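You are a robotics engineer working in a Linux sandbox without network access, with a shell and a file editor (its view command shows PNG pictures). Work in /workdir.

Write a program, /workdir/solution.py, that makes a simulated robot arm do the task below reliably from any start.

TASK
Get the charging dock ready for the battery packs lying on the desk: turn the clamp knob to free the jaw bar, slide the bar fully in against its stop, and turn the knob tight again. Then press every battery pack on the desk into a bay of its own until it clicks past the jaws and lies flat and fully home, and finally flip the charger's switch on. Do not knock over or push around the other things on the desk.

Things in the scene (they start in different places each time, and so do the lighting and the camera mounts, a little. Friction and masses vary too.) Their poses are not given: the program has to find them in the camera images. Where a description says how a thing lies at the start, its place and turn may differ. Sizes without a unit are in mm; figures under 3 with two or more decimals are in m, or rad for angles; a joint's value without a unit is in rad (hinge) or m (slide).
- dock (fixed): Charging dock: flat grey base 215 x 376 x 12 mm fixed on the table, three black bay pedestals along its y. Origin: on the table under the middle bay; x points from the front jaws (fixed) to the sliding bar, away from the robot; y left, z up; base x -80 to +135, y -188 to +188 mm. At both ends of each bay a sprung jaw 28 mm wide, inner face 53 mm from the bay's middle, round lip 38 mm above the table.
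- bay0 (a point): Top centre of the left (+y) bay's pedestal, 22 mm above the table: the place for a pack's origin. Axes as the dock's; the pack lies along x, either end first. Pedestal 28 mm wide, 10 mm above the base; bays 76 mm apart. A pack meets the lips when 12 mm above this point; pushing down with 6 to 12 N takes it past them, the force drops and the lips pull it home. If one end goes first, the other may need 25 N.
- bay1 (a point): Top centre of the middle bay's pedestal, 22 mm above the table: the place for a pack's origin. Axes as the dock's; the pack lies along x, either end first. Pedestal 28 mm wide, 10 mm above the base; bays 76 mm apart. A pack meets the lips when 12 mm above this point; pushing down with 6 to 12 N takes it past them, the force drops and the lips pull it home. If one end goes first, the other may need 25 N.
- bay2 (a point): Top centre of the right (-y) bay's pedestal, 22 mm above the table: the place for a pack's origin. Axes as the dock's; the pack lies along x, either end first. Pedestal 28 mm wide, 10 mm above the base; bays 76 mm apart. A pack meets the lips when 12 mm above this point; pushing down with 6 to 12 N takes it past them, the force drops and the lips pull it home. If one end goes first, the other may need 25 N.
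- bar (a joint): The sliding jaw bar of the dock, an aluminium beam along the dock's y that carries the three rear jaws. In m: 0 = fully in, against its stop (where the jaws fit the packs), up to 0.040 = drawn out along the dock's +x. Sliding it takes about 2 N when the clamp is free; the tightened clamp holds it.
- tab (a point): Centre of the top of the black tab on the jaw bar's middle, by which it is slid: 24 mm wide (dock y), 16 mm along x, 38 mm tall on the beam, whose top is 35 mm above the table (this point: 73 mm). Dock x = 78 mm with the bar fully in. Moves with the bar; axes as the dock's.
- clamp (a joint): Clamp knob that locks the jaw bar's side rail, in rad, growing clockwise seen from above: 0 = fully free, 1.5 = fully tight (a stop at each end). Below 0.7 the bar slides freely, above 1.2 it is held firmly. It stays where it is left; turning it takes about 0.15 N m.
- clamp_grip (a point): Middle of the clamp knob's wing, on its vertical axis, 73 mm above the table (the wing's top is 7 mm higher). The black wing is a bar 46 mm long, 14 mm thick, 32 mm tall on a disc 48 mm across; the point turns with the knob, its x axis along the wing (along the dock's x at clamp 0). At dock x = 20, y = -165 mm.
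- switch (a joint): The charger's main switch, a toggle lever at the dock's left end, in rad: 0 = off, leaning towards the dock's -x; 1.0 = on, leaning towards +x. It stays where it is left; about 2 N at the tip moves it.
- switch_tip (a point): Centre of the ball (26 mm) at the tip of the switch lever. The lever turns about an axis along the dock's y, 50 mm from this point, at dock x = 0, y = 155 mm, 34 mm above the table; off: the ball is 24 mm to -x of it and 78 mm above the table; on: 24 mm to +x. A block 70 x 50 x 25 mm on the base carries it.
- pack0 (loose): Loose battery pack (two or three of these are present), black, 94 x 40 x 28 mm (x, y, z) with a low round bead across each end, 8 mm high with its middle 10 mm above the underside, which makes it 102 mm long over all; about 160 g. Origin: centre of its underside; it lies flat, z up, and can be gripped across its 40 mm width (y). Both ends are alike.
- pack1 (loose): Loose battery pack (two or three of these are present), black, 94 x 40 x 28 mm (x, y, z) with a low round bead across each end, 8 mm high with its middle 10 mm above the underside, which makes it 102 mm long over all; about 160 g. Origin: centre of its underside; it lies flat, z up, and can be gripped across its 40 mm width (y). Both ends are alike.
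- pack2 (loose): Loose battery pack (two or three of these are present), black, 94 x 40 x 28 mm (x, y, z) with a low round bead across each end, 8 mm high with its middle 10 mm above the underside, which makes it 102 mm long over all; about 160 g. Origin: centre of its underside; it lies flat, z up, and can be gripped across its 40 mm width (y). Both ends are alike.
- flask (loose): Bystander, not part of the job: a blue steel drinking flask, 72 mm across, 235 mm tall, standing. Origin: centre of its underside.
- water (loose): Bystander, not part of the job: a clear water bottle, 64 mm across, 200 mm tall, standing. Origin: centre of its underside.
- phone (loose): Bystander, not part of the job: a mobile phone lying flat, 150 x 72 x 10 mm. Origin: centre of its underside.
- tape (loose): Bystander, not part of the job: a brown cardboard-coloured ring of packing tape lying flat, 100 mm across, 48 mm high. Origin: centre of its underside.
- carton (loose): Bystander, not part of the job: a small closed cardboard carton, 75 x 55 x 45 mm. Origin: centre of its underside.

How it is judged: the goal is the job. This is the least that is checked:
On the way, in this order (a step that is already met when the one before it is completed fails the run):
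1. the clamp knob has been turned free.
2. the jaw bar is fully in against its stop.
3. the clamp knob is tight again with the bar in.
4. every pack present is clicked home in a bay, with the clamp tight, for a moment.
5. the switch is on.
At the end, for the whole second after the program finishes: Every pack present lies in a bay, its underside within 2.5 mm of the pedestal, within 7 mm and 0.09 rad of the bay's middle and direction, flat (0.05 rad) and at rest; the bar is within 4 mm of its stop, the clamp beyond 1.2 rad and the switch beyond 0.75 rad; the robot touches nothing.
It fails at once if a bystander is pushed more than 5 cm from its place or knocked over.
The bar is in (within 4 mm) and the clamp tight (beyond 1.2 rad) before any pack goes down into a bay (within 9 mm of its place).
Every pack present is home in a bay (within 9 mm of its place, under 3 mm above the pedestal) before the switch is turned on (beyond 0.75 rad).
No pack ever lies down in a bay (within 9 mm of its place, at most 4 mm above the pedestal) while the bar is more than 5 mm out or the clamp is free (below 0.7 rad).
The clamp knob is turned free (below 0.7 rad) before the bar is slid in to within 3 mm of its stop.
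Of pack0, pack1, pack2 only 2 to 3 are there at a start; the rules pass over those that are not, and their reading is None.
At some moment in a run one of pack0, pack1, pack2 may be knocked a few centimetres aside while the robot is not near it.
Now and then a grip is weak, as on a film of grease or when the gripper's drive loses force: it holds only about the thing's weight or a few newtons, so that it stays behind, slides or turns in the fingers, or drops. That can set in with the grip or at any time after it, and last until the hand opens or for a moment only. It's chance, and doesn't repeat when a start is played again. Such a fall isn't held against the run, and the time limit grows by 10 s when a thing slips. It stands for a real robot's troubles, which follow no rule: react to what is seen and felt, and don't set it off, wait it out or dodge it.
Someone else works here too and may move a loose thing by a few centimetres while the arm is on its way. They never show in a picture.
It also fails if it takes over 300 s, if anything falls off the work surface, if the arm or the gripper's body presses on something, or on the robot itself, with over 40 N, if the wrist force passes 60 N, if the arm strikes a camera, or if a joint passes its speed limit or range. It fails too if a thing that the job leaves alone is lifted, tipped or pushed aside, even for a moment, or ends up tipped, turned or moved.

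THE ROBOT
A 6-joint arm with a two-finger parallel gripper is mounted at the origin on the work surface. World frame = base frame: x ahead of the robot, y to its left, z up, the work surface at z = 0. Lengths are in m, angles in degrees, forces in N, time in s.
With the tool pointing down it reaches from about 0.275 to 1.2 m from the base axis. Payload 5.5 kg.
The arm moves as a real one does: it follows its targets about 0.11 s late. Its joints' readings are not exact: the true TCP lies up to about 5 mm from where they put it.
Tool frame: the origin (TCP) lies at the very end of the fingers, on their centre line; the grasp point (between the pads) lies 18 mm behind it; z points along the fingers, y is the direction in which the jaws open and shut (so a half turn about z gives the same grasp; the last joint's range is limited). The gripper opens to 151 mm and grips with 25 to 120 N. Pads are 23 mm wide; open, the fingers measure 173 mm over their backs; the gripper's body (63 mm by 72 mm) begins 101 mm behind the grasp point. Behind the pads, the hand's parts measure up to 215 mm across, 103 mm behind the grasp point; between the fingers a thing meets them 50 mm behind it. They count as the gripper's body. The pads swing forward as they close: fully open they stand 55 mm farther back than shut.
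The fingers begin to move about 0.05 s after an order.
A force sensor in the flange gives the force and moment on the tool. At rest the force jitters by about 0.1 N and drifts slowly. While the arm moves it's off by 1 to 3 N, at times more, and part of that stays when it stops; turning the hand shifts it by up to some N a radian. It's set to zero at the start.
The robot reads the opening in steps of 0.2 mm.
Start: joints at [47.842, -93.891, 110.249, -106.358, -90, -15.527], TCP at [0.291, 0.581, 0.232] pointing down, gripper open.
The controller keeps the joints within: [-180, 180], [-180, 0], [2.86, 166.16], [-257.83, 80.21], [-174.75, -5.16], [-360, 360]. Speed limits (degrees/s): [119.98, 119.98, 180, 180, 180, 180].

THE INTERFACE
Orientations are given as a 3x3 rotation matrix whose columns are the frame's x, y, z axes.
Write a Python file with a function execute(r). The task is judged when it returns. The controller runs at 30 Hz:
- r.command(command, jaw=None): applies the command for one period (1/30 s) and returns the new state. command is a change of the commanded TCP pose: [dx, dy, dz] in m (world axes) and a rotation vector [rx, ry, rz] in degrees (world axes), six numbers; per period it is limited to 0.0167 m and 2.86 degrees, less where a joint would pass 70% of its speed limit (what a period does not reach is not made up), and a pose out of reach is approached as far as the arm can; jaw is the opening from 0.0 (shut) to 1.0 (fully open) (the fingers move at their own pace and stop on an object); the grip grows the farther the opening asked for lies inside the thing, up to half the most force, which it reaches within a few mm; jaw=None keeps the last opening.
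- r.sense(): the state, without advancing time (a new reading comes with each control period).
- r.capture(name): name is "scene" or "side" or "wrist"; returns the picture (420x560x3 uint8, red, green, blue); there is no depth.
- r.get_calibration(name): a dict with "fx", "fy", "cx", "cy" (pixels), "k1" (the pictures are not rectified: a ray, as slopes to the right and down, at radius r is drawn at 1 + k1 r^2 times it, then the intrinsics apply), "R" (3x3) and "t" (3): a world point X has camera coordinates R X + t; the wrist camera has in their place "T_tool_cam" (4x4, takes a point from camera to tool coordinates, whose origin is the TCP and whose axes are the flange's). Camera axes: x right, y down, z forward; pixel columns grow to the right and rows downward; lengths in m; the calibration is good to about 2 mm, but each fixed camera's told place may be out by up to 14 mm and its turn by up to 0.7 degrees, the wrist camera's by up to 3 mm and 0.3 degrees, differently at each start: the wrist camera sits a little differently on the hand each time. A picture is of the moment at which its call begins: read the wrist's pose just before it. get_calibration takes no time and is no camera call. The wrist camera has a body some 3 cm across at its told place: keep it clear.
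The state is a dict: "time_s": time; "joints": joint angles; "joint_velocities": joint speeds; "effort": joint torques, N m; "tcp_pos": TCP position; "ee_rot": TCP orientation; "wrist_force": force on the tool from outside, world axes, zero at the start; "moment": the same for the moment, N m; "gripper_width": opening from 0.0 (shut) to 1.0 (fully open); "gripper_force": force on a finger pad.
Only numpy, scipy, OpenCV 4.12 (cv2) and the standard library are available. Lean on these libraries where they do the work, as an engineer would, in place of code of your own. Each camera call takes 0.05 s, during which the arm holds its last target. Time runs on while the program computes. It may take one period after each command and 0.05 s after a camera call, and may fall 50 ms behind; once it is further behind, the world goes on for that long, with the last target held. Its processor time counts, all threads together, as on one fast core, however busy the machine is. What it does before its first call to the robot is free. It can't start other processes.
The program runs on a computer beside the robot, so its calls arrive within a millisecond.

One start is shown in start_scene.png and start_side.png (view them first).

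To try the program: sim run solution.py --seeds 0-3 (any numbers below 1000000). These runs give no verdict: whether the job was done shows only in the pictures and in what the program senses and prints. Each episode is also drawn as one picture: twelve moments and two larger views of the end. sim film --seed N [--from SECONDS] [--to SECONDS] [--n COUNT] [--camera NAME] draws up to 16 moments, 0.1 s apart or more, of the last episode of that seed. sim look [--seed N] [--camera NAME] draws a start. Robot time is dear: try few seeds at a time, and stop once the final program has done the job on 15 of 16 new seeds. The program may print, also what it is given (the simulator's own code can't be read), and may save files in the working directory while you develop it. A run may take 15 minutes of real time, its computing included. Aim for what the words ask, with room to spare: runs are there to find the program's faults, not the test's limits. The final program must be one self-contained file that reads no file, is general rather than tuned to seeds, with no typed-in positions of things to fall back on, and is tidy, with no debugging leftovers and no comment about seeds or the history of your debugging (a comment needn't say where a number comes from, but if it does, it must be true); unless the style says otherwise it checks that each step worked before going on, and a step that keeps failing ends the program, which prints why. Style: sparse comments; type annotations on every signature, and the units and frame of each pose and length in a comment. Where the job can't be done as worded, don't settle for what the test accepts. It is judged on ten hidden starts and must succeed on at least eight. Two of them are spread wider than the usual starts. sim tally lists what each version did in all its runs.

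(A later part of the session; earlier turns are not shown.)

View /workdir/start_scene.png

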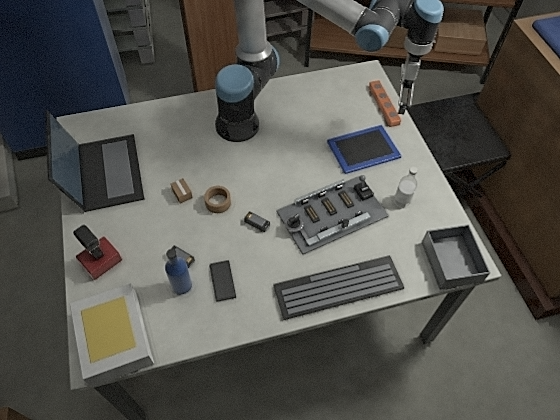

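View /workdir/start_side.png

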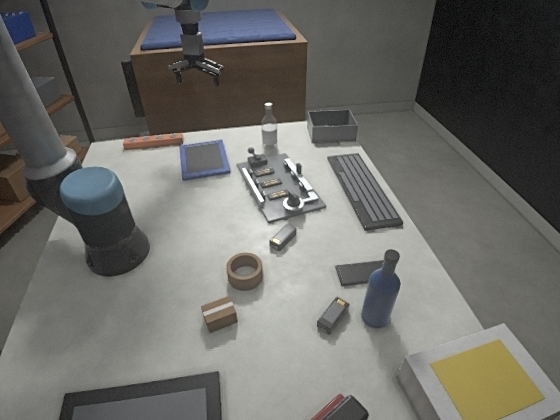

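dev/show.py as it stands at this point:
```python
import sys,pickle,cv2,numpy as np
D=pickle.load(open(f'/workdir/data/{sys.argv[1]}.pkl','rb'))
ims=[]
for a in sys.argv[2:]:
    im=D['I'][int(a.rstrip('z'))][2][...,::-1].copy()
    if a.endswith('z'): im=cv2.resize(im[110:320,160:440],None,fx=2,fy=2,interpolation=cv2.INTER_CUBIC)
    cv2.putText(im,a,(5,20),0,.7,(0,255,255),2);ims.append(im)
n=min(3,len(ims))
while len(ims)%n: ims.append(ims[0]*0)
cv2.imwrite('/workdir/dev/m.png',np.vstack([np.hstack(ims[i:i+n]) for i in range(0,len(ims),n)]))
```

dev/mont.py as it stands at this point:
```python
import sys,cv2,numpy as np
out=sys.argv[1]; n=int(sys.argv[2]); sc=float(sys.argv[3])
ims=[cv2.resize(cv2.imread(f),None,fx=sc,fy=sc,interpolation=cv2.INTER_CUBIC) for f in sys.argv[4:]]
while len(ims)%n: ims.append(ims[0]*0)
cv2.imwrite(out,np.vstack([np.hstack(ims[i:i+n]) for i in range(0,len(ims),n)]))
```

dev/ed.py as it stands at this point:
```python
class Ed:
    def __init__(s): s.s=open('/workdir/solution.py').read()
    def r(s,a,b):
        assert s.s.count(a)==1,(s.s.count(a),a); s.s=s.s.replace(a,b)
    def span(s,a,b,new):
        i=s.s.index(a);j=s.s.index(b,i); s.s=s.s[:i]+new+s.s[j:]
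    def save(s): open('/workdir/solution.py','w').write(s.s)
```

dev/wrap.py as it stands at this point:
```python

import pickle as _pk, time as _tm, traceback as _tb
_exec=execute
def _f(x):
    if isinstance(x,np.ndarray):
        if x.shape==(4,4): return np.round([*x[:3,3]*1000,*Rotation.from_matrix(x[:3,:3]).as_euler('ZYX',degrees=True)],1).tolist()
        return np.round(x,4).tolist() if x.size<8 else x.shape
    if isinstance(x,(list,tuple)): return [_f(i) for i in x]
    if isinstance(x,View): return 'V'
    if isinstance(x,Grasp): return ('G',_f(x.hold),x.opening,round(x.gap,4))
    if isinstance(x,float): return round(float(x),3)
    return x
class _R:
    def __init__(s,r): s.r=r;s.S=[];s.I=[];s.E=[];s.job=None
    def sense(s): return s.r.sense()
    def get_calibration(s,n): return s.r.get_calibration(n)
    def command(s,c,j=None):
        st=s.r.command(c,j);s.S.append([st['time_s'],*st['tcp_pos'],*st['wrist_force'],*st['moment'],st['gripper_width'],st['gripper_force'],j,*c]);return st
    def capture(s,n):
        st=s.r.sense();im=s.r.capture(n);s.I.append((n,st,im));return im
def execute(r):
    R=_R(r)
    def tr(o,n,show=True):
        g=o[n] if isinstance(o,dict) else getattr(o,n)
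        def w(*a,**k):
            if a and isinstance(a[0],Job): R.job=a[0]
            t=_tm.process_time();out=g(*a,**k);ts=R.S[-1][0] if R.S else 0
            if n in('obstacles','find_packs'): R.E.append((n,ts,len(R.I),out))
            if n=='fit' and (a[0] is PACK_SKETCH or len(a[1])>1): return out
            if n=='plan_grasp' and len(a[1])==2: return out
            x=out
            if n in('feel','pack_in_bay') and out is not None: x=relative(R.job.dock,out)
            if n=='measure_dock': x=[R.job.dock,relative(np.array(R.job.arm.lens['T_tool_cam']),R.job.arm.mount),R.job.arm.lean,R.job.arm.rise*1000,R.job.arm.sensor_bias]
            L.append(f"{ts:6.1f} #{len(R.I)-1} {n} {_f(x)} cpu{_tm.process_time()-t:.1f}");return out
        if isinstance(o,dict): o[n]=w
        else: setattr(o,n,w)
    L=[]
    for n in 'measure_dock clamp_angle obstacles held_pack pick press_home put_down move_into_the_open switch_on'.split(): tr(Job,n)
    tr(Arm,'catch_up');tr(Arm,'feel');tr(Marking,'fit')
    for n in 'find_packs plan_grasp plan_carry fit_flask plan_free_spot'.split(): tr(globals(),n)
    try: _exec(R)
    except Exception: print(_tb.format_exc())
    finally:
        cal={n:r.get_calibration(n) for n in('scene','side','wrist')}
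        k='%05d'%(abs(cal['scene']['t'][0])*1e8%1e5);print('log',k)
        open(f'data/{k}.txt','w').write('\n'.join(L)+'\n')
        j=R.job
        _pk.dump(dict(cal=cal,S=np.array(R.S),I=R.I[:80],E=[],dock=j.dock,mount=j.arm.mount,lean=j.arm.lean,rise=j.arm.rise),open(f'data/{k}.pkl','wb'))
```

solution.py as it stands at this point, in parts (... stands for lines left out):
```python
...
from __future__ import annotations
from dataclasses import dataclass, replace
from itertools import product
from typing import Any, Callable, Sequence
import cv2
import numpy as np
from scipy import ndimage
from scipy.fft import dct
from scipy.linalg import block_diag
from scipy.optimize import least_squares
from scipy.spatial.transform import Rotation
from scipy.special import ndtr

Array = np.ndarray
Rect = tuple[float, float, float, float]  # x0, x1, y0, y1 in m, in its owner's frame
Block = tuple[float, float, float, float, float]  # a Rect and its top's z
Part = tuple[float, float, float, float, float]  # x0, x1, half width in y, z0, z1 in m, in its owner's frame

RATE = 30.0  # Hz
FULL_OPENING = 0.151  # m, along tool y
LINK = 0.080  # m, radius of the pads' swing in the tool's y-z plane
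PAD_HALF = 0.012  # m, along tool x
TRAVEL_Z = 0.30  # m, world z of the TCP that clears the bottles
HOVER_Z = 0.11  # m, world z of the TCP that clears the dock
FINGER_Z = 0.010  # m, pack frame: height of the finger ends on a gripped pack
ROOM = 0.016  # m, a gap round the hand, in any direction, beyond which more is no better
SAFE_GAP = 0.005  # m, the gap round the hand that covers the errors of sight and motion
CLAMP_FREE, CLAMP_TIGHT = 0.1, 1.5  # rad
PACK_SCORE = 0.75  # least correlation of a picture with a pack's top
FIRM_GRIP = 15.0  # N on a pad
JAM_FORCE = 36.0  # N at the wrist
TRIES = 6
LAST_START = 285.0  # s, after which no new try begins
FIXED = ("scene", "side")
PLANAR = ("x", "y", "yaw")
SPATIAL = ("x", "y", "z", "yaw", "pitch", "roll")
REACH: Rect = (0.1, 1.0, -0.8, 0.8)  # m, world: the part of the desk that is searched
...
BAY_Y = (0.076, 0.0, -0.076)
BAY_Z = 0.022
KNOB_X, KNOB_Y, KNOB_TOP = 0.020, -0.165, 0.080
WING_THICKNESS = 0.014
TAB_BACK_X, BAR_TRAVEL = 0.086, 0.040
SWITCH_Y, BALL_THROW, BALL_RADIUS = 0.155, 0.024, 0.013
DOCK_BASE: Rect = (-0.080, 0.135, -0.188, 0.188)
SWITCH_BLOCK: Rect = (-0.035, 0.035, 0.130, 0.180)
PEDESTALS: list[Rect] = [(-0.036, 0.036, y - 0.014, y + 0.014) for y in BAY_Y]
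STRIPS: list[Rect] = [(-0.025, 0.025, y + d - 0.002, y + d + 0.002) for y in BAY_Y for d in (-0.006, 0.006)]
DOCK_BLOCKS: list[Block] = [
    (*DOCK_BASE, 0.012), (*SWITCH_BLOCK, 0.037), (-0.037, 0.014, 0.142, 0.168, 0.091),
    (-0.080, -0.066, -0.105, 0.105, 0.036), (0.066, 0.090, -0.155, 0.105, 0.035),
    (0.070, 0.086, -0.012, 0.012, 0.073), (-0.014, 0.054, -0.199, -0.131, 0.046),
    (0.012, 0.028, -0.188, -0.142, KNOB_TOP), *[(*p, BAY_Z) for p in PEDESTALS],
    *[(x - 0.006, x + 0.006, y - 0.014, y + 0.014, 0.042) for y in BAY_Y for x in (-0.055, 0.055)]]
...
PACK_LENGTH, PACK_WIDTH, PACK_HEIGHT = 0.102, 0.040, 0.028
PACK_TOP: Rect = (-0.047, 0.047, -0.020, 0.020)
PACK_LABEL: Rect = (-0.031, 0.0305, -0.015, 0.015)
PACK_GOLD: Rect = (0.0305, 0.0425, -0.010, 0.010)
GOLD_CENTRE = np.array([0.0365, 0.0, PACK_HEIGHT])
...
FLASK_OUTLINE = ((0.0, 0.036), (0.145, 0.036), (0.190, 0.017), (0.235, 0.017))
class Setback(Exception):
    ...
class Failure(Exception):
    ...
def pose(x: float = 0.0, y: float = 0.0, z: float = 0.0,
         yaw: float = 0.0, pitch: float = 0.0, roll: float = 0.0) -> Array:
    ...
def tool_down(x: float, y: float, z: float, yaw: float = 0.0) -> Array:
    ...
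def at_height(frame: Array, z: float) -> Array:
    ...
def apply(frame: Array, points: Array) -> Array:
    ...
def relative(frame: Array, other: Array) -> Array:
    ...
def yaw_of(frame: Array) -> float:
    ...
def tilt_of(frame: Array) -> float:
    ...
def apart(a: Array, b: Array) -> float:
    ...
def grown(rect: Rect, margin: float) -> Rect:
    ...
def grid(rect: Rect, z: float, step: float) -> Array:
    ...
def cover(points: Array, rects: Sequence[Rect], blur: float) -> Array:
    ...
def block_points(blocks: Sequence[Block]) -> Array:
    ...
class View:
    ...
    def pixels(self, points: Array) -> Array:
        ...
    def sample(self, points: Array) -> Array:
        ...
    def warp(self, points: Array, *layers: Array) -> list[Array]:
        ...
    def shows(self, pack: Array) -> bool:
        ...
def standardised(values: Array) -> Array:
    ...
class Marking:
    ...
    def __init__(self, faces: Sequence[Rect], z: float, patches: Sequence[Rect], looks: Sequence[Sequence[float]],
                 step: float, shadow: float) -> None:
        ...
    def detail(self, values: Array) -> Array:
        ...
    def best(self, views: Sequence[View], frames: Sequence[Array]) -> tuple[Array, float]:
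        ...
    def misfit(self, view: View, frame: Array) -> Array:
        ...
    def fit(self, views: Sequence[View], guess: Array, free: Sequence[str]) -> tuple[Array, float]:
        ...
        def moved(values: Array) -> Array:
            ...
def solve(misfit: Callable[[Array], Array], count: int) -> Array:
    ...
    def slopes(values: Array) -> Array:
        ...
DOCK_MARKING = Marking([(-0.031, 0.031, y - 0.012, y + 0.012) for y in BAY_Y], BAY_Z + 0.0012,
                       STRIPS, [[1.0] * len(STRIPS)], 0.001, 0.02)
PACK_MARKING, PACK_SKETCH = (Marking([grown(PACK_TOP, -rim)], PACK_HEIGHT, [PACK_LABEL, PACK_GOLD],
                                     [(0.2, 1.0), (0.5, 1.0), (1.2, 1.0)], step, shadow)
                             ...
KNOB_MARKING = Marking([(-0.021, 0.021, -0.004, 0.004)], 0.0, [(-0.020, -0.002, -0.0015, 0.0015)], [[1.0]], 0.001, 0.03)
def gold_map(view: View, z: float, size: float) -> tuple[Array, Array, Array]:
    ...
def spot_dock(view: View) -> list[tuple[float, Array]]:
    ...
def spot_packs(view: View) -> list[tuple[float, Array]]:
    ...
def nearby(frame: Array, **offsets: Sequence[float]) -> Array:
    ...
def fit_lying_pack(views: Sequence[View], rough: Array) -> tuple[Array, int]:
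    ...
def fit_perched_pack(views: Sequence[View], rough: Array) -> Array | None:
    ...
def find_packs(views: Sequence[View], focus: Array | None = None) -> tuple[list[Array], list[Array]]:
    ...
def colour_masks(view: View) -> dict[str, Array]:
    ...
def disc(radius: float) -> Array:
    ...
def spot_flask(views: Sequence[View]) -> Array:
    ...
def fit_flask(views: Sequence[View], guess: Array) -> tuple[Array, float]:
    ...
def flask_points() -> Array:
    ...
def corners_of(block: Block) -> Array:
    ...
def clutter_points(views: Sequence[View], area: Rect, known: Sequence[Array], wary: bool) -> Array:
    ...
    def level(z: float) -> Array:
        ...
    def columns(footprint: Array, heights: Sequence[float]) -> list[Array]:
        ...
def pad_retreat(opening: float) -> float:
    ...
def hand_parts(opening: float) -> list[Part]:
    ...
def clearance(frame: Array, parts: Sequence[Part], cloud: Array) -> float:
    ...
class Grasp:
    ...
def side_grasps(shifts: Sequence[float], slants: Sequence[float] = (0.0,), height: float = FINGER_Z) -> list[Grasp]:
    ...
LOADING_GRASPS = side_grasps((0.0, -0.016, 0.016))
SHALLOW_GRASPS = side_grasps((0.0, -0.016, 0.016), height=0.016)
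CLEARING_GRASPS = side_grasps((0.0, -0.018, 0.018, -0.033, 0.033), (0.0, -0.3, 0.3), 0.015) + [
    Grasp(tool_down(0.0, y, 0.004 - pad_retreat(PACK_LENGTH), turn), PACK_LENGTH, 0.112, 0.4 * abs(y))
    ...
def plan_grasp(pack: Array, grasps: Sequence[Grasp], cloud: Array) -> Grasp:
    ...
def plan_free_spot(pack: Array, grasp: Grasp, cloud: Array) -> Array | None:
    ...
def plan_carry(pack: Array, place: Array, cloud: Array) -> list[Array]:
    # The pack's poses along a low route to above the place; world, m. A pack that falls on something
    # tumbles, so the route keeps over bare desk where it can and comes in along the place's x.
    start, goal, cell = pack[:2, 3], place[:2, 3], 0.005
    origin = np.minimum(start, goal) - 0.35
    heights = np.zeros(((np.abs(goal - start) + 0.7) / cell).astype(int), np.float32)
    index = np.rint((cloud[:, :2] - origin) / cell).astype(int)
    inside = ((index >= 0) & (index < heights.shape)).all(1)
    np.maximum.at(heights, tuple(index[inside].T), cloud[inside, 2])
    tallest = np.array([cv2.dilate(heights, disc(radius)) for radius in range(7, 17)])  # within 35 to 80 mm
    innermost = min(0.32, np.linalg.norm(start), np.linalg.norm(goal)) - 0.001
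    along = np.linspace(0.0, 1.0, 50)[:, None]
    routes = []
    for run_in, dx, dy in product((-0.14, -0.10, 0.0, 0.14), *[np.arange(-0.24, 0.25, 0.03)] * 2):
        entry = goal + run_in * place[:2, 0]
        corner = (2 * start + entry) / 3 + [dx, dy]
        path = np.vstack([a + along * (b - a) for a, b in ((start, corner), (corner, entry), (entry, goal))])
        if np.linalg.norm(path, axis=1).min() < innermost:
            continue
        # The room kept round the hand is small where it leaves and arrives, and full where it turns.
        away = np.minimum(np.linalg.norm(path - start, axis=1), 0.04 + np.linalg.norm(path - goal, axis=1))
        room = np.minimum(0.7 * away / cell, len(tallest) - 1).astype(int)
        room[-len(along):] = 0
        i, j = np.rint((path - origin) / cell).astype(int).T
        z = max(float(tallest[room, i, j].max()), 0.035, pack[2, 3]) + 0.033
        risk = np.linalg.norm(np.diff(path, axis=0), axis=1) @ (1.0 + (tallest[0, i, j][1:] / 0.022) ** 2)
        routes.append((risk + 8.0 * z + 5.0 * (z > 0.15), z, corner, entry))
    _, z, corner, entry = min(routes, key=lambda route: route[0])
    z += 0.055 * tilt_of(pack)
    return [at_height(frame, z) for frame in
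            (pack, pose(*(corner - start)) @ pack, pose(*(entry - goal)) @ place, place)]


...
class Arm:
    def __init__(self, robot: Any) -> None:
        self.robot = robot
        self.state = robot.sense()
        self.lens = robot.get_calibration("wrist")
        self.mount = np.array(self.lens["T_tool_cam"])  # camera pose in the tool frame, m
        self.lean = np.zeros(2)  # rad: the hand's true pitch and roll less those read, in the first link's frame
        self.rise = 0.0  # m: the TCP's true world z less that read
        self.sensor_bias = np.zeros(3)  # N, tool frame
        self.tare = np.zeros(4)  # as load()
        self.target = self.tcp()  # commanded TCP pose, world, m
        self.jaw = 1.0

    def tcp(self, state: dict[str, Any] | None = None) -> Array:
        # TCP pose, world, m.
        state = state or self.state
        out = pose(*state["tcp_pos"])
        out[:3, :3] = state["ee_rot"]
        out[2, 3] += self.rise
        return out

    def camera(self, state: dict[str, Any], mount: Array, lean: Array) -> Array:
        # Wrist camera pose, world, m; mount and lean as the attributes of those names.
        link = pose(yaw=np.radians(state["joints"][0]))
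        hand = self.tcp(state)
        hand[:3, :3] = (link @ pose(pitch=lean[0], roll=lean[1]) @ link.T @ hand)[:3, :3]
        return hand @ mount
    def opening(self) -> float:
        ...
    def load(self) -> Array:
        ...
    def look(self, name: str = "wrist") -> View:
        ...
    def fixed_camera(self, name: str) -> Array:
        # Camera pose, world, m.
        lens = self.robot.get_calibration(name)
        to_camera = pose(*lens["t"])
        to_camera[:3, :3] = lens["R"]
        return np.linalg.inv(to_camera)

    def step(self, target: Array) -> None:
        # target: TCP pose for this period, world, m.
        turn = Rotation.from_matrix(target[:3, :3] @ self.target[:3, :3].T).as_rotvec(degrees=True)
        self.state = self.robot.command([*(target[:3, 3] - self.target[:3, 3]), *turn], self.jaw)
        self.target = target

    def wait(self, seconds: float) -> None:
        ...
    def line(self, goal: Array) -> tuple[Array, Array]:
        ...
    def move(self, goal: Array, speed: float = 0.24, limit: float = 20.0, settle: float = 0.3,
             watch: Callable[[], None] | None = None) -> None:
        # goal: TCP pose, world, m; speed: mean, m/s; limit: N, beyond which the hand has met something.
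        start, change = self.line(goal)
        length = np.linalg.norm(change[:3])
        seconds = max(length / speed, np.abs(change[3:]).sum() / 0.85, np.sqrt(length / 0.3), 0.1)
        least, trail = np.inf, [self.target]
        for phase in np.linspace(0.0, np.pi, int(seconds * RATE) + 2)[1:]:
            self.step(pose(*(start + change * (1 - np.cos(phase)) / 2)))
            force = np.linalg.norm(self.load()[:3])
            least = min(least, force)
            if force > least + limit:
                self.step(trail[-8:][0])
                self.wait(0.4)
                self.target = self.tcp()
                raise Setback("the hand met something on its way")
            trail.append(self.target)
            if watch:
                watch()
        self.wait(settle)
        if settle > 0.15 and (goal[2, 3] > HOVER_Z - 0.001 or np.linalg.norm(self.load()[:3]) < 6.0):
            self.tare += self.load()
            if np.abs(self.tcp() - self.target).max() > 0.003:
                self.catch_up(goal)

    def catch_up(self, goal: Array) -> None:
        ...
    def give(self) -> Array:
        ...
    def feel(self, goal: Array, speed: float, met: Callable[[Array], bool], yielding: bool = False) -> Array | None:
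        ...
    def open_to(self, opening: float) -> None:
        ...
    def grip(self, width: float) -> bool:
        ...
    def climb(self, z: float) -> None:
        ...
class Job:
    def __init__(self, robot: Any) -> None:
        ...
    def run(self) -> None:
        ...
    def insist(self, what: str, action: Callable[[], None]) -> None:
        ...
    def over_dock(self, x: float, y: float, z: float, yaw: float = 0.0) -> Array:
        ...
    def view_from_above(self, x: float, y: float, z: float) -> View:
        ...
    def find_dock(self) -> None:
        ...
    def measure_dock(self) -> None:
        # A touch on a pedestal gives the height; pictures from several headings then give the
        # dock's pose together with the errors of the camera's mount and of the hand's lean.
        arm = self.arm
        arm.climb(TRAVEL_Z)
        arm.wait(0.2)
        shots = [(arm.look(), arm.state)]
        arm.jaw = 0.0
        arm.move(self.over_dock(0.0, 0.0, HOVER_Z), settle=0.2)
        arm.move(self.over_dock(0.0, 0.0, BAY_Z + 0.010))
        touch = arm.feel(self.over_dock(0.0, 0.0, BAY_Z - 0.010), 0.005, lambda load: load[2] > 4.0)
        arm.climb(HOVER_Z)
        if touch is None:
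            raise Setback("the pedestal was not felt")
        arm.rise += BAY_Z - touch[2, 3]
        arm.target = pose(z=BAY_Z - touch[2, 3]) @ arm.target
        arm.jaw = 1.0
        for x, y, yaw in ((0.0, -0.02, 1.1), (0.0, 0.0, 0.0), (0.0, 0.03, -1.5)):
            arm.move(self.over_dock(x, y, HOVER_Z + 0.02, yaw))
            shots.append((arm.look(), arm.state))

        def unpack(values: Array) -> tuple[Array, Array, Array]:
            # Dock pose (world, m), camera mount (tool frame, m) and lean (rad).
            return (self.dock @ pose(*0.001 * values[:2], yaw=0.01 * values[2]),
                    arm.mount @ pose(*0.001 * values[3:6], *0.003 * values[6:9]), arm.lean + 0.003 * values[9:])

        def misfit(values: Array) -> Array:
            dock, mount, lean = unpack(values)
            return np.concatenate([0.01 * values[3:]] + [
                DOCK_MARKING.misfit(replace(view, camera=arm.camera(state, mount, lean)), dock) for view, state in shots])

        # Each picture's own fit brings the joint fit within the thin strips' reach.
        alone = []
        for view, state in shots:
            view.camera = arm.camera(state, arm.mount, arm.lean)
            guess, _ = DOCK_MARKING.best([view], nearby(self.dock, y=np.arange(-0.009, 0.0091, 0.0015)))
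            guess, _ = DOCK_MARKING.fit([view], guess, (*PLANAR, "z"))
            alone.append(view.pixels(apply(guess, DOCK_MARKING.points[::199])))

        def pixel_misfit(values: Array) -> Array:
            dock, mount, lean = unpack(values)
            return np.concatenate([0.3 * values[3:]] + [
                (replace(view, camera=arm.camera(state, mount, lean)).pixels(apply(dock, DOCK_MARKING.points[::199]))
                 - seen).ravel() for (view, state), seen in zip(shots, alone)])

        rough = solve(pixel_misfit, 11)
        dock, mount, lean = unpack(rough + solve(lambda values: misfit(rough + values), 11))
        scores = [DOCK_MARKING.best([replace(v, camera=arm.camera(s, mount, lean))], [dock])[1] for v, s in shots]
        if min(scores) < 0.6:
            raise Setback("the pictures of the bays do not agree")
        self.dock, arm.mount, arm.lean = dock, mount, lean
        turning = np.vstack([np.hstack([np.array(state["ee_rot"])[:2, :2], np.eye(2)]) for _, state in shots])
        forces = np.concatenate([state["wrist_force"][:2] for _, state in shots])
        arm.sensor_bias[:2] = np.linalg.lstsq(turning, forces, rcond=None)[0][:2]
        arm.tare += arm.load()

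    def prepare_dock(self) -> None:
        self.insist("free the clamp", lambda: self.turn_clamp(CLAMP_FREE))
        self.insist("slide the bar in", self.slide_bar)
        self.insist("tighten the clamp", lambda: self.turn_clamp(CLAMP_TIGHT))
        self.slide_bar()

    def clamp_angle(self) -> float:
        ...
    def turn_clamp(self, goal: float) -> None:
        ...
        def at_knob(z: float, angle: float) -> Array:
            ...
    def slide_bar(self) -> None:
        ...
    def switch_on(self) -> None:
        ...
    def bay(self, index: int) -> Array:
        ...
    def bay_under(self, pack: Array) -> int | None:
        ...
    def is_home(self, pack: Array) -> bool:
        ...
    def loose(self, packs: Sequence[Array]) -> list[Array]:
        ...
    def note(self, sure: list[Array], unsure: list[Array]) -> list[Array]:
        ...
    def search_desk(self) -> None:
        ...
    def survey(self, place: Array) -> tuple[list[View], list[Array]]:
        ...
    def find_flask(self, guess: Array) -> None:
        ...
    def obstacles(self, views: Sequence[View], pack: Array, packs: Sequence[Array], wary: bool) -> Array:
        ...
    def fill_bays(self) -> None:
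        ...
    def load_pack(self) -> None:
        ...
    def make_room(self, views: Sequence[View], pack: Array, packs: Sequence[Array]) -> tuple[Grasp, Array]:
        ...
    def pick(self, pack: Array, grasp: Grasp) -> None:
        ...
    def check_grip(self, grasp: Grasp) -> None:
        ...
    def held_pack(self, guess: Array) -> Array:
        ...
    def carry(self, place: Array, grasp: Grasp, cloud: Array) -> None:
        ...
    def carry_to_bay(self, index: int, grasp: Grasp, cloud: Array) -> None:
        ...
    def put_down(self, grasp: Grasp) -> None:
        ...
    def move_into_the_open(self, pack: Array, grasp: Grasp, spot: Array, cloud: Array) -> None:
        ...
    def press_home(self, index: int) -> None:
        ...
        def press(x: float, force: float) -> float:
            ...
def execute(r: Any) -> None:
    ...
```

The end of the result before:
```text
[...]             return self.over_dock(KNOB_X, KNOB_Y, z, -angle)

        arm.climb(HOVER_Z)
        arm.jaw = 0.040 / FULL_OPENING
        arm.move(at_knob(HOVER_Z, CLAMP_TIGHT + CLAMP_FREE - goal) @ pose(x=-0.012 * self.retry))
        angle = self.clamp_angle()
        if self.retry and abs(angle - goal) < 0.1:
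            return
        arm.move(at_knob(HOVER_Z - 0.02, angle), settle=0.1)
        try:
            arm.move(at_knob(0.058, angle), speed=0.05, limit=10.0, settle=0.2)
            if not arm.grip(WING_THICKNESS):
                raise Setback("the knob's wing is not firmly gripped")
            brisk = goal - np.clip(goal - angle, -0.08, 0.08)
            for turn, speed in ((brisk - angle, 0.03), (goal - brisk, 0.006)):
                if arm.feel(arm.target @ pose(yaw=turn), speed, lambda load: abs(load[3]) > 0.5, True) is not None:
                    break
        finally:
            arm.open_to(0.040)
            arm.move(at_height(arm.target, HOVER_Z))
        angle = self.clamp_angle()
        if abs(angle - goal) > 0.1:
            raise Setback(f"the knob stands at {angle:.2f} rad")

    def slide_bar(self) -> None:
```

```bash
cd /workdir; for k in 13208 45294; do grep find_packs data/$k.txt | tail -1|cut -c1-60; done; a=$(grep find_packs data/13208.txt | tail -1 | awk '{print substr($2,2)}'); b=$(grep find_packs data/45294.txt | tail -1 | awk '{print substr($2,2)}'); python3 dev/show.py 13208 $((a-2)) $((a-1)) $a; cp dev/m.png dev/a.png; python3 dev/show.py 45294 $((b-2)) $((b-1)) $b; python3 dev/mont.py dev/m.png 1 1.1 dev/a.png dev/m.png
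```

View /workdir/dev/m.png

```text
 128.1 #53 find_packs [[[456.7, -17.3, 24.7, -175.0, 1.0, -2
 124.3 #49 find_packs [[[476.0, 28.1, 21.8, -11.1, -0.3, 0.9
```

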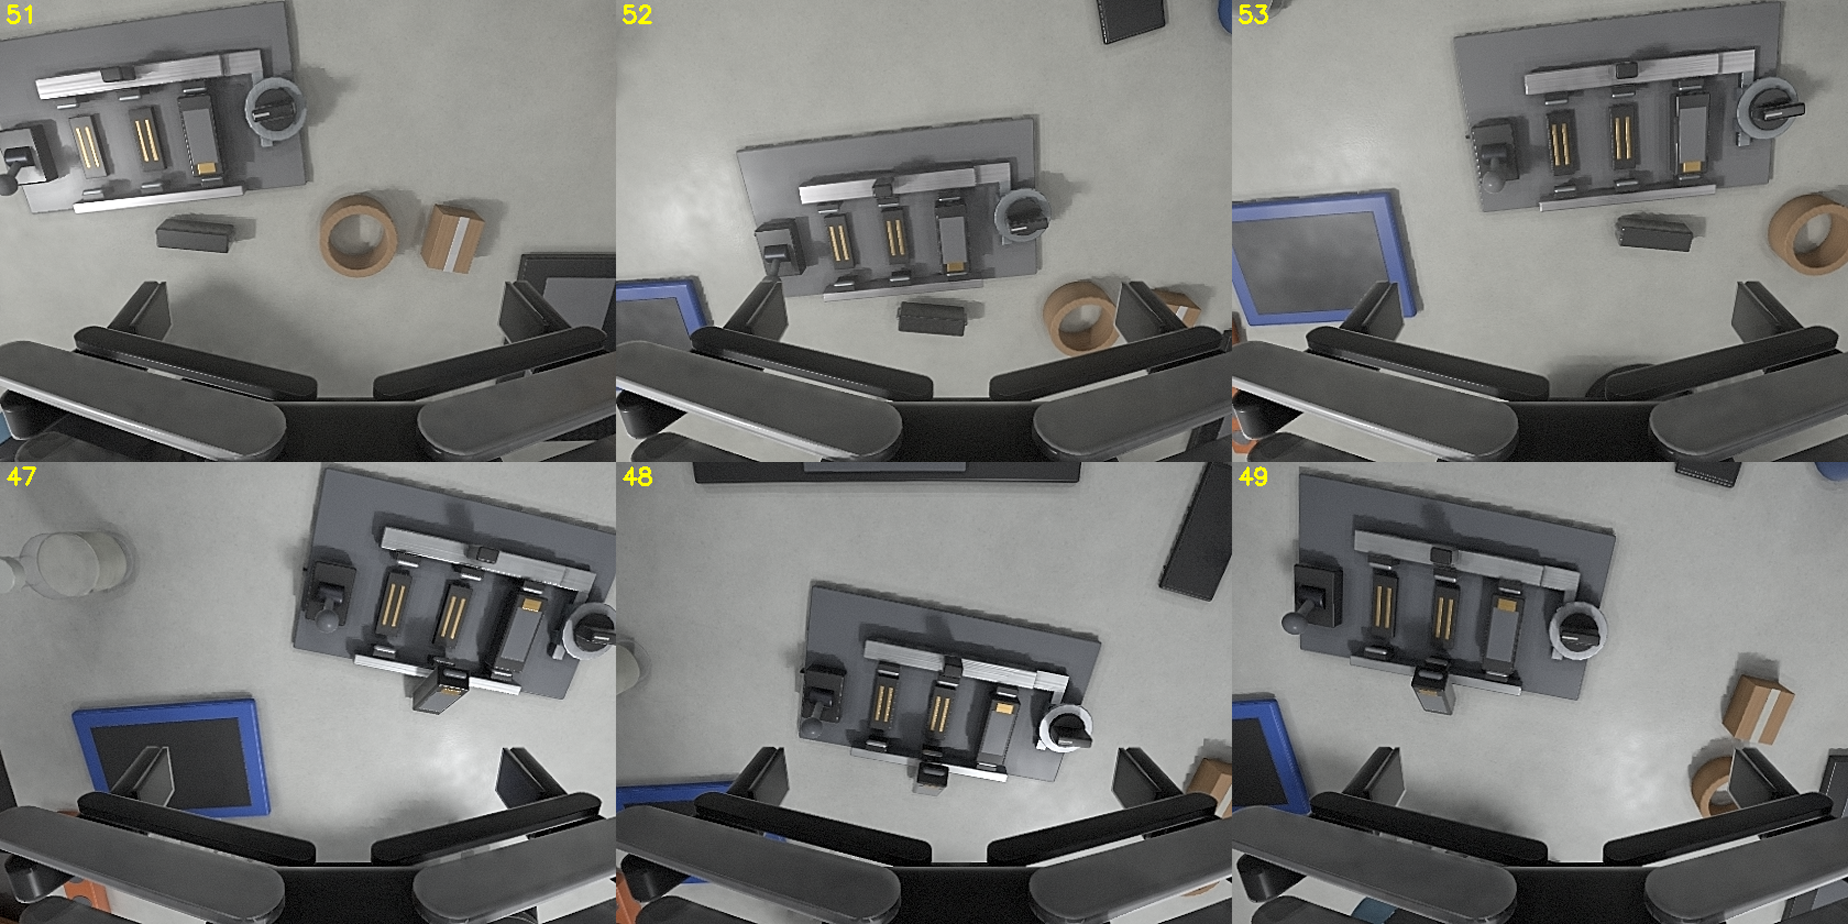

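```bash
cd /workdir/dev; python3 - <<'E'
from ed import Ed
e=Ed()
e.r("innermost = min(0.32,","innermost = min(0.305,")
e.r("product((-0.14, -0.10, 0.0, 0.14),","product((-0.14, -0.12, -0.10, 0.0, 0.14),")
e.r("FIRM_GRIP = 15.0","FIRM_GRIP = 30.0")
e.r('''        seconds = max(length / speed, np.abs(change[3:]).sum() / 0.85, np.sqrt(length / 0.3), 0.1)
''','''        radius = np.linalg.norm(np.linspace(start[:2], goal[:2, 3], 9), axis=1).min()
        swing = np.linalg.norm(change[:2]) / radius  # rad, at most, about the base
        seconds = max(length / speed, swing / 0.52, np.abs(change[3:]).sum() / 0.85, np.sqrt(length / 0.3), 0.1)
''')
e.span("\n        def unpack(values","    def prepare_dock",'''        self.dock = arm.calibrate(shots, self.dock)

''')
e.r("    def step(self",'''    def calibrate(self, shots: Sequence[tuple[View, State]], dock: Array) -> Array:
        # Fits the mount, the lean and the sensor's bias to pictures of the bays taken at several
        # headings. Takes the dock's rough pose and returns its exact one; world, m.
        def unpack(values: Array) -> tuple[Array, Array, Array, list[View]]:
            # Dock pose (world, m), mount (tool frame, m), lean (rad) and the views placed by them.
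            mount, lean = self.mount @ pose(*0.001 * values[3:6], *0.003 * values[6:9]), self.lean + 0.003 * values[9:]
            views = [replace(view, camera=self.camera(state, mount, lean)) for view, state in shots]
            return dock @ pose(*0.001 * values[:2], yaw=0.01 * values[2]), mount, lean, views

        def point_misfit(values: Array) -> Array:
            frame, _, _, views = unpack(values)
            pixels = np.array([view.pixels(apply(frame, points)) for view in views])
            return np.append(0.3 * values[3:], pixels - seen)

        def picture_misfit(values: Array) -> Array:
            frame, _, _, views = unpack(rough + values)
            return np.append(0.01 * (rough + values)[3:], [DOCK_MARKING.misfit(view, frame) for view in views])

        # Each picture's own fit brings the joint fit within the thin strips' reach.
        points, seen, unknowns = DOCK_MARKING.points[::199], [], 11
        for placed in unpack(np.zeros(unknowns))[3]:
            guess, _ = DOCK_MARKING.best([placed], nearby(dock, y=np.linspace(-0.009, 0.009, 13)))
            guess, _ = DOCK_MARKING.fit([placed], guess, (*PLANAR, "z"))
            seen.append(placed.pixels(apply(guess, points)))
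        rough = solve(point_misfit, unknowns)
        exact, *errors, pictures = unpack(rough + solve(picture_misfit, unknowns))
        if min(DOCK_MARKING.best([picture], [exact])[1] for picture in pictures) < 0.6:
            raise Setback("the pictures of the bays do not agree")
        self.mount, self.lean = errors
        turning = np.vstack([np.hstack([np.array(state["ee_rot"])[:2, :2], np.eye(2)]) for _, state in shots])
        forces = np.concatenate([state["wrist_force"][:2] for _, state in shots])
        self.sensor_bias[:2] = np.linalg.lstsq(turning, forces, rcond=None)[0][:2]
        self.tare += self.load()
        return exact

    def step(self''')
e.r('''        # A touch on a pedestal gives the height; pictures from several headings then give the
        # dock's pose together with the errors of the camera's mount and of the hand's lean.
''','''        # A touch on a pedestal gives the height, pictures from several headings the rest.
''')
e.r("Array = np.ndarray\n","Array = np.ndarray\nState = dict[str, Any]\n")
e.s=e.s.replace("state: dict[str, Any]","state: State")
e.r("-1.5)):\n","-1.5)):  # dock frame, m, rad\n")
e.r('''        self.lens = robot.get_calibration("wrist")
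        self.mount = np.array(self.lens["T_tool_cam"])''','''        self.mount = np.array(robot.get_calibration("wrist")["T_tool_cam"])''')
e.save()
s=open('wrap.py').read().replace("R.job.arm.lens","r.get_calibration('wrist')");open('wrap.py','w').write(s)
E
cd ..; awk 'length>120{print FILENAME":"FNR": "length}' solution.py; python3 - <<'E'
import ast,re
s=open('/workdir/solution.py').read();t=ast.parse(s)
for n in ast.walk(t):
    if isinstance(n,ast.FunctionDef):
        if n.returns is None or any(a.annotation is None and a.arg!='self' for a in n.args.args): print('ann',n.name)
        if len(re.findall(r'\b'+n.name+r'\b',s))<2: print('unused',n.name)
for c in set(re.findall(r'\b[A-Z][A-Z_]{3,}\b',s)):
    if len(re.findall(r'\b'+c+r'\b',s))<2: print('unused',c)
E
sed -n '1,75p' solution.py; sed -n '/def slide_bar/,$p' solution.py; wc -l solution.py
```

```text
solution.py:437: 121
unused execute
unused MORPH_OPEN
unused INTER_LINEAR
"""Set up the charging dock, press every battery pack into a bay and switch the charger on.

Units: m, rad, N, s. A pose is a 4x4 matrix from a thing's own frame to the world (base) frame,
unless its comment names another frame.
"""
from __future__ import annotations

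from dataclasses import dataclass, replace
from itertools import product
from typing import Any, Callable, Sequence

import cv2
import numpy as np
from scipy import ndimage
from scipy.fft import dct
from scipy.linalg import block_diag
from scipy.optimize import least_squares
from scipy.spatial.transform import Rotation
from scipy.special import ndtr

Array = np.ndarray
State = dict[str, Any]
Rect = tuple[float, float, float, float]  # x0, x1, y0, y1 in m, in its owner's frame
Block = tuple[float, float, float, float, float]  # a Rect and its top's z
Part = tuple[float, float, float, float, float]  # x0, x1, half width in y, z0, z1 in m, in its owner's frame

RATE = 30.0  # Hz
FULL_OPENING = 0.151  # m, along tool y
LINK = 0.080  # m, radius of the pads' swing in the tool's y-z plane
PAD_HALF = 0.012  # m, along tool x
TRAVEL_Z = 0.30  # m, world z of the TCP that clears the bottles
HOVER_Z = 0.11  # m, world z of the TCP that clears the dock
FINGER_Z = 0.010  # m, pack frame: height of the finger ends on a gripped pack
ROOM = 0.016  # m, a gap round the hand, in any direction, beyond which more is no better
SAFE_GAP = 0.005  # m, the gap round the hand that covers the errors of sight and motion
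CLAMP_FREE, CLAMP_TIGHT = 0.1, 1.5  # rad
PACK_SCORE = 0.75  # least correlation of a picture with a pack's top
FIRM_GRIP = 30.0  # N on a pad
JAM_FORCE = 36.0  # N at the wrist
TRIES = 6
LAST_START = 285.0  # s, after which no new try begins
FIXED = ("scene", "side")
PLANAR = ("x", "y", "yaw")
SPATIAL = ("x", "y", "z", "yaw", "pitch", "roll")
REACH: Rect = (0.1, 1.0, -0.8, 0.8)  # m, world: the part of the desk that is searched

# Dock frame, m.
BAY_Y = (0.076, 0.0, -0.076)
BAY_Z = 0.022
KNOB_X, KNOB_Y, KNOB_TOP = 0.020, -0.165, 0.080
WING_THICKNESS = 0.014
TAB_BACK_X, BAR_TRAVEL = 0.086, 0.040
SWITCH_Y, BALL_THROW, BALL_RADIUS = 0.155, 0.024, 0.013
DOCK_BASE: Rect = (-0.080, 0.135, -0.188, 0.188)
SWITCH_BLOCK: Rect = (-0.035, 0.035, 0.130, 0.180)
PEDESTALS: list[Rect] = [(-0.036, 0.036, y - 0.014, y + 0.014) for y in BAY_Y]
STRIPS: list[Rect] = [(-0.025, 0.025, y + d - 0.002, y + d + 0.002) for y in BAY_Y for d in (-0.006, 0.006)]
DOCK_BLOCKS: list[Block] = [
    (*DOCK_BASE, 0.012), (*SWITCH_BLOCK, 0.037), (-0.037, 0.014, 0.142, 0.168, 0.091),
    (-0.080, -0.066, -0.105, 0.105, 0.036), (0.066, 0.090, -0.155, 0.105, 0.035),
    (0.070, 0.086, -0.012, 0.012, 0.073), (-0.014, 0.054, -0.199, -0.131, 0.046),
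    (0.012, 0.028, -0.188, -0.142, KNOB_TOP), *[(*p, BAY_Z) for p in PEDESTALS],
    *[(x - 0.006, x + 0.006, y - 0.014, y + 0.014, 0.042) for y in BAY_Y for x in (-0.055, 0.055)]]

# Pack frame, m; +x is taken to be the end with the gold patch.
PACK_LENGTH, PACK_WIDTH, PACK_HEIGHT = 0.102, 0.040, 0.028
PACK_TOP: Rect = (-0.047, 0.047, -0.020, 0.020)
PACK_LABEL: Rect = (-0.031, 0.0305, -0.015, 0.015)
PACK_GOLD: Rect = (0.0305, 0.0425, -0.010, 0.010)
GOLD_CENTRE = np.array([0.0365, 0.0, PACK_HEIGHT])

# Flask frame, m: (z, radius).
FLASK_OUTLINE = ((0.0, 0.036), (0.145, 0.036), (0.190, 0.017), (0.235, 0.017))


    def slide_bar(self) -> None:
        # Pushes the tab until it stops, which also measures where the bar stands.
        arm = self.arm
        home = TAB_BACK_X + PAD_HALF  # dock x of the TCP with the bar in, m
        behind = home + BAR_TRAVEL + 0.006
        arm.climb(HOVER_Z)
        arm.jaw = 0.0
        arm.move(self.over_dock(behind, 0.0, HOVER_Z), settle=0.1)
        arm.move(self.over_dock(behind, 0.0, 0.052), speed=0.08, limit=10.0)
        for x, speed in ((home + 0.004, 0.02), (home - 0.005, 0.005)):
            stop = arm.feel(self.over_dock(x, 0.0, 0.052), speed, lambda load: load[:3] @ self.dock[:3, 0] > 9.0)
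            if stop is not None:
                break
        arm.move(arm.target @ pose(x=0.006), limit=35.0, settle=0.1)
        arm.climb(HOVER_Z)
        if stop is None:
            raise Setback("the bar's stop was not felt")
        out = relative(self.dock, stop)[0, 3] - home
        if out > 0.002:
            raise Setback(f"the bar stands {1000 * out:.0f} mm short of its stop")

    def switch_on(self) -> None:
        arm = self.arm
        reach = BALL_RADIUS + PAD_HALF  # m, along dock x, from the TCP to the centre of the ball it touches
        before, done, z = -BALL_THROW - reach - 0.010, BALL_THROW - reach, 0.066  # TCP, dock frame, m
        arm.climb(HOVER_Z)
        arm.open_to(0.0)
        arm.move(self.over_dock(before, SWITCH_Y, max(HOVER_Z, arm.target[2, 3])), settle=0.0)
        arm.move(self.over_dock(before, SWITCH_Y, HOVER_Z), settle=0.0)
        arm.move(self.over_dock(before, SWITCH_Y, z), speed=0.08, limit=10.0)
        for x, speed in ((done - 0.006, 0.03), (done + 0.006, 0.006)):
            stop = arm.feel(self.over_dock(x, SWITCH_Y, z), speed, lambda load: load[:3] @ self.dock[:3, 0] < -7.0)
            if stop is not None:
                break
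        arm.move(arm.target @ pose(x=-0.012), limit=35.0, settle=0.1)
        arm.climb(HOVER_Z)
        if stop is None or relative(self.dock, stop)[0, 3] < done - 0.005:
            raise Setback("the lever was not felt at its far stop")

    # ------------------------------------------------------------ packs

    def bay(self, index: int) -> Array:
        # Pose of a pack that is home in this bay; world, m.
        return self.dock @ pose(0.0, BAY_Y[index], BAY_Z)

    def bay_under(self, pack: Array) -> int | None:
        # The bay with which the pack (world, m) is lined up, at home or on the lips.
        for index in range(len(BAY_Y)):
            offset = relative(self.bay(index), pack)
            if (np.abs(offset[:3, 3]) < [0.008, 0.0045, 0.017]).all() and abs(offset[1, 0]) < 0.06:
                return index
        return None

    def is_home(self, pack: Array) -> bool:
        # pack: world, m.
        return self.bay_under(pack) is not None and pack[2, 3] < BAY_Z + 0.005 and abs(pack[2, 0]) < 0.08

    def loose(self, packs: Sequence[Array]) -> list[Array]:
        # The packs (world, m) other than those that have been seated.
        return [pack for pack in packs if pack[2, 3] > BAY_Z + 0.02
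                or all(apart(pack, self.bay(index)) > 0.028 for index in self.seated)]

    def note(self, sure: list[Array], unsure: list[Array]) -> list[Array]:
        # Keeps track of the packs just seen (world, m) and returns them all.
        for pack in sorted(self.loose(sure + unsure), key=lambda other: apart(other, self.dock)):
            if all(apart(pack, lead) > 0.038 for lead in self.leads):
                self.leads.append(pack)
        self.pack_count = min(len(BAY_Y), max(self.pack_count, len(self.seated) + len(self.loose(sure))))
        return sure + unsure

    def search_desk(self) -> None:
        # Sweeps the desk until a loose pack shows.
        stations = list(product((0.45, 0.72), (-0.5, -0.17, 0.17, 0.5)))  # TCP x, y; world, m
        while stations:
            station = min(stations, key=lambda xy: np.linalg.norm(self.arm.target[:2, 3] - xy) + 0.8 * xy[1])
            stations.remove(station)
            view = self.view_from_above(*station, TRAVEL_Z + 0.06)
            _, seen = find_packs([view])
            self.note([], [pack for pack in seen if sum(apart(pack, old) < 0.03 for old in self.false_leads) < 2])
            if self.leads:
                return

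    def survey(self, place: Array) -> tuple[list[View], list[Array]]:
        # Three pictures round the place and the poses of the packs in them; world, m.
        x, y = place[:2, 3]
        side = 1.0 if self.arm.target[1, 3] > y else -1.0
        views = [self.view_from_above(x + dx + 0.015 * (self.retry % 3), y + side * dy, TRAVEL_Z + 0.02)
                 for dx, dy in ((-0.03, 0.16), (0.10, 0.0), (-0.03, -0.14))]
        return views, self.note(*find_packs(views, place))

    def find_flask(self, guess: Array) -> None:
        # guess: world, m.
        views, _ = self.survey(guess)
        self.flask, _ = fit_flask(views, guess)

    def obstacles(self, views: Sequence[View], pack: Array, packs: Sequence[Array], wary: bool) -> Array:
        # Points in everything but the pack itself; world, m.
        body = (*grown(PACK_TOP, 0.004), PACK_HEIGHT + 0.002)
        others = [other for other in packs if other is not pack] + [self.bay(index) for index in self.seated]
        known = [apply(frame, corners_of(body)) for frame in [pack, *others]]
        known += [apply(self.dock, corners_of((*grown(block[:4], 0.004), block[4]))) for block in DOCK_BLOCKS]
        ends = np.array([pack[:2, 3], self.dock[:2, 3]])
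        area = grown(tuple(np.sort(ends, axis=0).T.ravel()), 0.28)
        return np.vstack([clutter_points(views, area, known, wary), apply(self.flask, flask_points()),
                          apply(self.dock, block_points(DOCK_BLOCKS))]
                         + [apply(other, block_points([(*PACK_TOP, PACK_HEIGHT)])) for other in others])

    def fill_bays(self) -> None:
        while len(self.seated) < len(BAY_Y):
            if not self.leads:
                self.search_desk()
            if not self.leads:
                break
            self.insist("put a pack in its bay", self.load_pack)
        _, packs = self.survey(self.dock)
        self.seated &= {self.bay_under(pack) for pack in packs if self.is_home(pack)}
        self.leads = self.loose(packs)
        if len(self.seated) < self.pack_count:
            raise Setback(f"{len(self.seated)} of {self.pack_count} packs are seen to be home")

    def load_pack(self) -> None:
        # Deals with the first lead; while a pack is being handled, that lead follows it.
        if not self.leads:
            return
        views, packs = self.survey(self.leads[0])
        lead = self.leads[0]
        pack = min(self.loose(packs), key=lambda other: apart(other, lead), default=None)
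        if pack is None or apart(pack, lead) > 0.14:
            if self.let_go:
                raise Setback("the pack that left the hand does not lie label up near by")
            self.false_leads.append(self.leads.pop(0))
            return
        self.let_go = False
        self.leads = [pack] + [other for other in self.leads[1:] if apart(other, pack) > 0.038]
        index = self.bay_under(pack)
        if index is None:
            flask, gain = fit_flask(views, self.flask)
            if gain > 0.2:
                self.find_flask(flask)
            grasp, cloud = self.make_room(views, pack, packs)
            index = max(set(range(len(BAY_Y))) - self.seated)
            self.pick(pack, grasp)
            try:
                self.carry_to_bay(index, grasp, cloud)
            except Setback:
                self.put_down(grasp)
                raise
        self.leads[0] = self.bay(index)
        self.press_home(index)
        self.leads.pop(0)
        self.seated.add(index)

    def make_room(self, views: Sequence[View], pack: Array, packs: Sequence[Array]) -> tuple[Grasp, Array]:
        # A grip for loading the pack, and the obstacles; world, m. A hemmed-in pack is moved, to be tried again.
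        for wary, grasps in ((True, LOADING_GRASPS), (False, SHALLOW_GRASPS)):
            cloud = self.obstacles(views, pack, packs, wary)
            grasp = plan_grasp(pack, grasps, cloud)
            if grasp.gap < SAFE_GAP:
                other = plan_grasp(pack, CLEARING_GRASPS, cloud)
                spot = plan_free_spot(pack, other, cloud) if other.gap > max(grasp.gap, 0.0) + 0.001 else None
                if spot is not None:
                    self.move_into_the_open(pack, other, spot, cloud)
                    raise Setback("the pack had to be moved into the open first")
            if grasp.gap > 0.001:
                return grasp, cloud
        self.leads.append(self.leads.pop(0))
        raise Setback("there is no room for the hand at the pack")

    def pick(self, pack: Array, grasp: Grasp) -> None:
        # pack: world, m. It is measured again twice on the way down, in case it was moved.
        arm = self.arm
        arm.jaw = grasp.opening / FULL_OPENING
        arm.move(at_height(pack @ grasp.hold, TRAVEL_Z - 0.03), settle=0.2)
        arm.open_to(grasp.opening)
        for standoff in (0.10, 0.04):
            arm.move(pack @ grasp.hold @ pose(z=-standoff), speed=0.16, limit=10.0)
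            view = arm.look()
            guess, _ = PACK_SKETCH.fit([view], pack, PLANAR)
            seen, score = PACK_MARKING.fit([view], guess, PLANAR)
            if score < 0.62 or apart(seen, pack) > 0.006:
                raise Setback("the pack has moved")
            pack = seen
        arm.move(pack @ grasp.hold @ pose(z=-0.025), settle=0.0)
        arm.move(pack @ grasp.hold, speed=0.03, limit=8.0, settle=0.15)
        if not arm.grip(grasp.width):
            arm.open_to(grasp.opening)
            raise Setback("the pack is not firmly gripped")

    def check_grip(self, grasp: Grasp) -> None:
        if self.arm.opening() < grasp.width - 0.009:
            raise Setback("the pack slipped out of the fingers")

    def held_pack(self, guess: Array) -> Array:
        # Pose of the gripped pack; both in the tool frame, m.
        view = replace(self.arm.look(), camera=self.arm.mount)
        guess, _ = PACK_MARKING.best([view], nearby(guess, x=np.arange(-0.008, 0.009, 0.002)))
        held, score = PACK_MARKING.fit([view], guess, PLANAR)
        if score < 0.6:
            raise Setback("the pack has turned in the fingers")
        return held

    def carry(self, place: Array, grasp: Grasp, cloud: Array) -> None:
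        # Brings the gripped pack to above the place; place and cloud: world, m.
        arm = self.arm
        route = plan_carry(arm.target @ np.linalg.inv(grasp.hold), place, cloud)
        for goal, speed, limit in zip(route, (0.12, 0.22, 0.22, 0.18), (30.0, 15.0, 15.0, 15.0)):
            arm.move(goal @ grasp.hold, speed, limit, settle=0.0, watch=lambda: self.check_grip(grasp))
        arm.move(arm.target, settle=0.2)

    def carry_to_bay(self, index: int, grasp: Grasp, cloud: Array) -> None:
        # cloud: world, m.
        arm = self.arm
        place = max((self.bay(index) @ pose(yaw=turn) for turn in (0.0, np.pi)),
                    key=lambda frame: (frame @ grasp.hold)[:3, 0] @ (arm.target[:3, 0] + 0.5 * self.dock[:3, 0]))
        gripped = self.held_pack(np.linalg.inv(grasp.hold))
        self.carry(place, grasp, cloud)
        seat = place @ pose(x=-(grasp.hold @ gripped)[0, 3]) @ grasp.hold
        for rise in (0.028, 0.016):
            self.check_grip(grasp)
            if apart(self.held_pack(gripped), gripped) > 0.0025:
                raise Setback("the pack has slid in the fingers")
            arm.move(pose(z=rise) @ seat, speed=0.07, limit=12.0, settle=0.2)
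        if arm.feel(pose(z=0.002) @ seat, 0.008, lambda load: load[2] > 22.0, yielding=True) is None:
            arm.feel(pose(z=-0.003) @ arm.target, 0.003, lambda load: load[2] > 14.0, yielding=True)
        arm.open_to(0.054)

    def put_down(self, grasp: Grasp) -> None:
        # Lowers whatever is still in the fingers until it rests, and lets go.
        arm = self.arm
        arm.wait(0.4)
        self.leads[0], self.let_go = at_height(arm.tcp(), 0.0), True
        try:
            if arm.opening() > grasp.width - 0.009:
                arm.feel(at_height(arm.target, grasp.hold[2, 3] - 0.003), 0.010, lambda load: load[2] > 4.0)
        finally:
            arm.open_to(grasp.opening)

    def move_into_the_open(self, pack: Array, grasp: Grasp, spot: Array, cloud: Array) -> None:
        # pack, spot, cloud: world, m.
        self.pick(pack, grasp)
        try:
            self.carry(spot, grasp, cloud)
            self.arm.move(pose(z=0.012) @ spot @ grasp.hold, speed=0.08, limit=8.0, settle=0.0)
        finally:
            self.put_down(grasp)

    def press_home(self, index: int) -> None:
        # Presses on the pack with shut fingers, on its ends too if need be, until its top is felt at home height.
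        arm = self.arm
        top, hover = BAY_Z + PACK_HEIGHT, 0.080  # world z, m
        turn = 0.0 if arm.target[:3, 0] @ self.dock[:3, 0] > 0.0 else np.pi

        def press(x: float, force: float) -> float:
            # The world z (m) at which the pack bears the force (N) at dock x (m).
            arm.move(self.over_dock(x, BAY_Y[index], top + 0.019, turn), limit=10.0, settle=0.2)
            arm.feel(at_height(arm.target, top + 0.002), 0.011, lambda load: load[2] > 3.0)
            stop = arm.feel(at_height(arm.target, top - 0.004), 0.004, lambda load: load[2] > force)
            arm.climb(top + 0.019)
            return 0.0 if stop is None else stop[2, 3]

        arm.open_to(0.054)
        arm.climb(hover)
        arm.move(self.over_dock(0.0, BAY_Y[index], arm.target[2, 3], turn), settle=0.0)
        arm.move(at_height(arm.target, hover), limit=10.0)
        view = arm.look()
        guess, _ = PACK_SKETCH.best([view], nearby(self.bay(index), x=(-0.004, 0.0, 0.004), y=(-0.003, 0.0, 0.003),
                                                   z=(0.0, 0.006, 0.012), yaw=(0.0, np.pi), pitch=(-0.12, 0.0, 0.12)))
        pack, score = PACK_MARKING.fit([view], guess, (*PLANAR, "z", "pitch"))
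        offset = relative(self.bay(index), pack)  # one picture tells its y and heading well, its x and z roughly
        if score < 0.6 or abs(offset[0, 3]) > 0.012 or abs(offset[1, 3]) > 0.0052 or abs(offset[1, 0]) > 0.07:
            raise Setback("the pack does not lie in line with its bay")
        arm.open_to(0.0)
        for end in (None, 0.030, -0.030):
            if end is not None:
                press(end, 24.0)
            if abs(press(0.0, 15.0) - top) < 0.0012:
                return
        raise Setback("the pack does not click home")


def execute(r: Any) -> None:
    cv2.setNumThreads(1)
    job = Job(r)
    try:
        job.run()
        print(f"Done: {len(job.seated)} packs are home and the charger is on.")
    except Failure as failure:
        print(f"Stopped: {failure}.")
    job.arm.wait(0.3)
1178 solution.py
```

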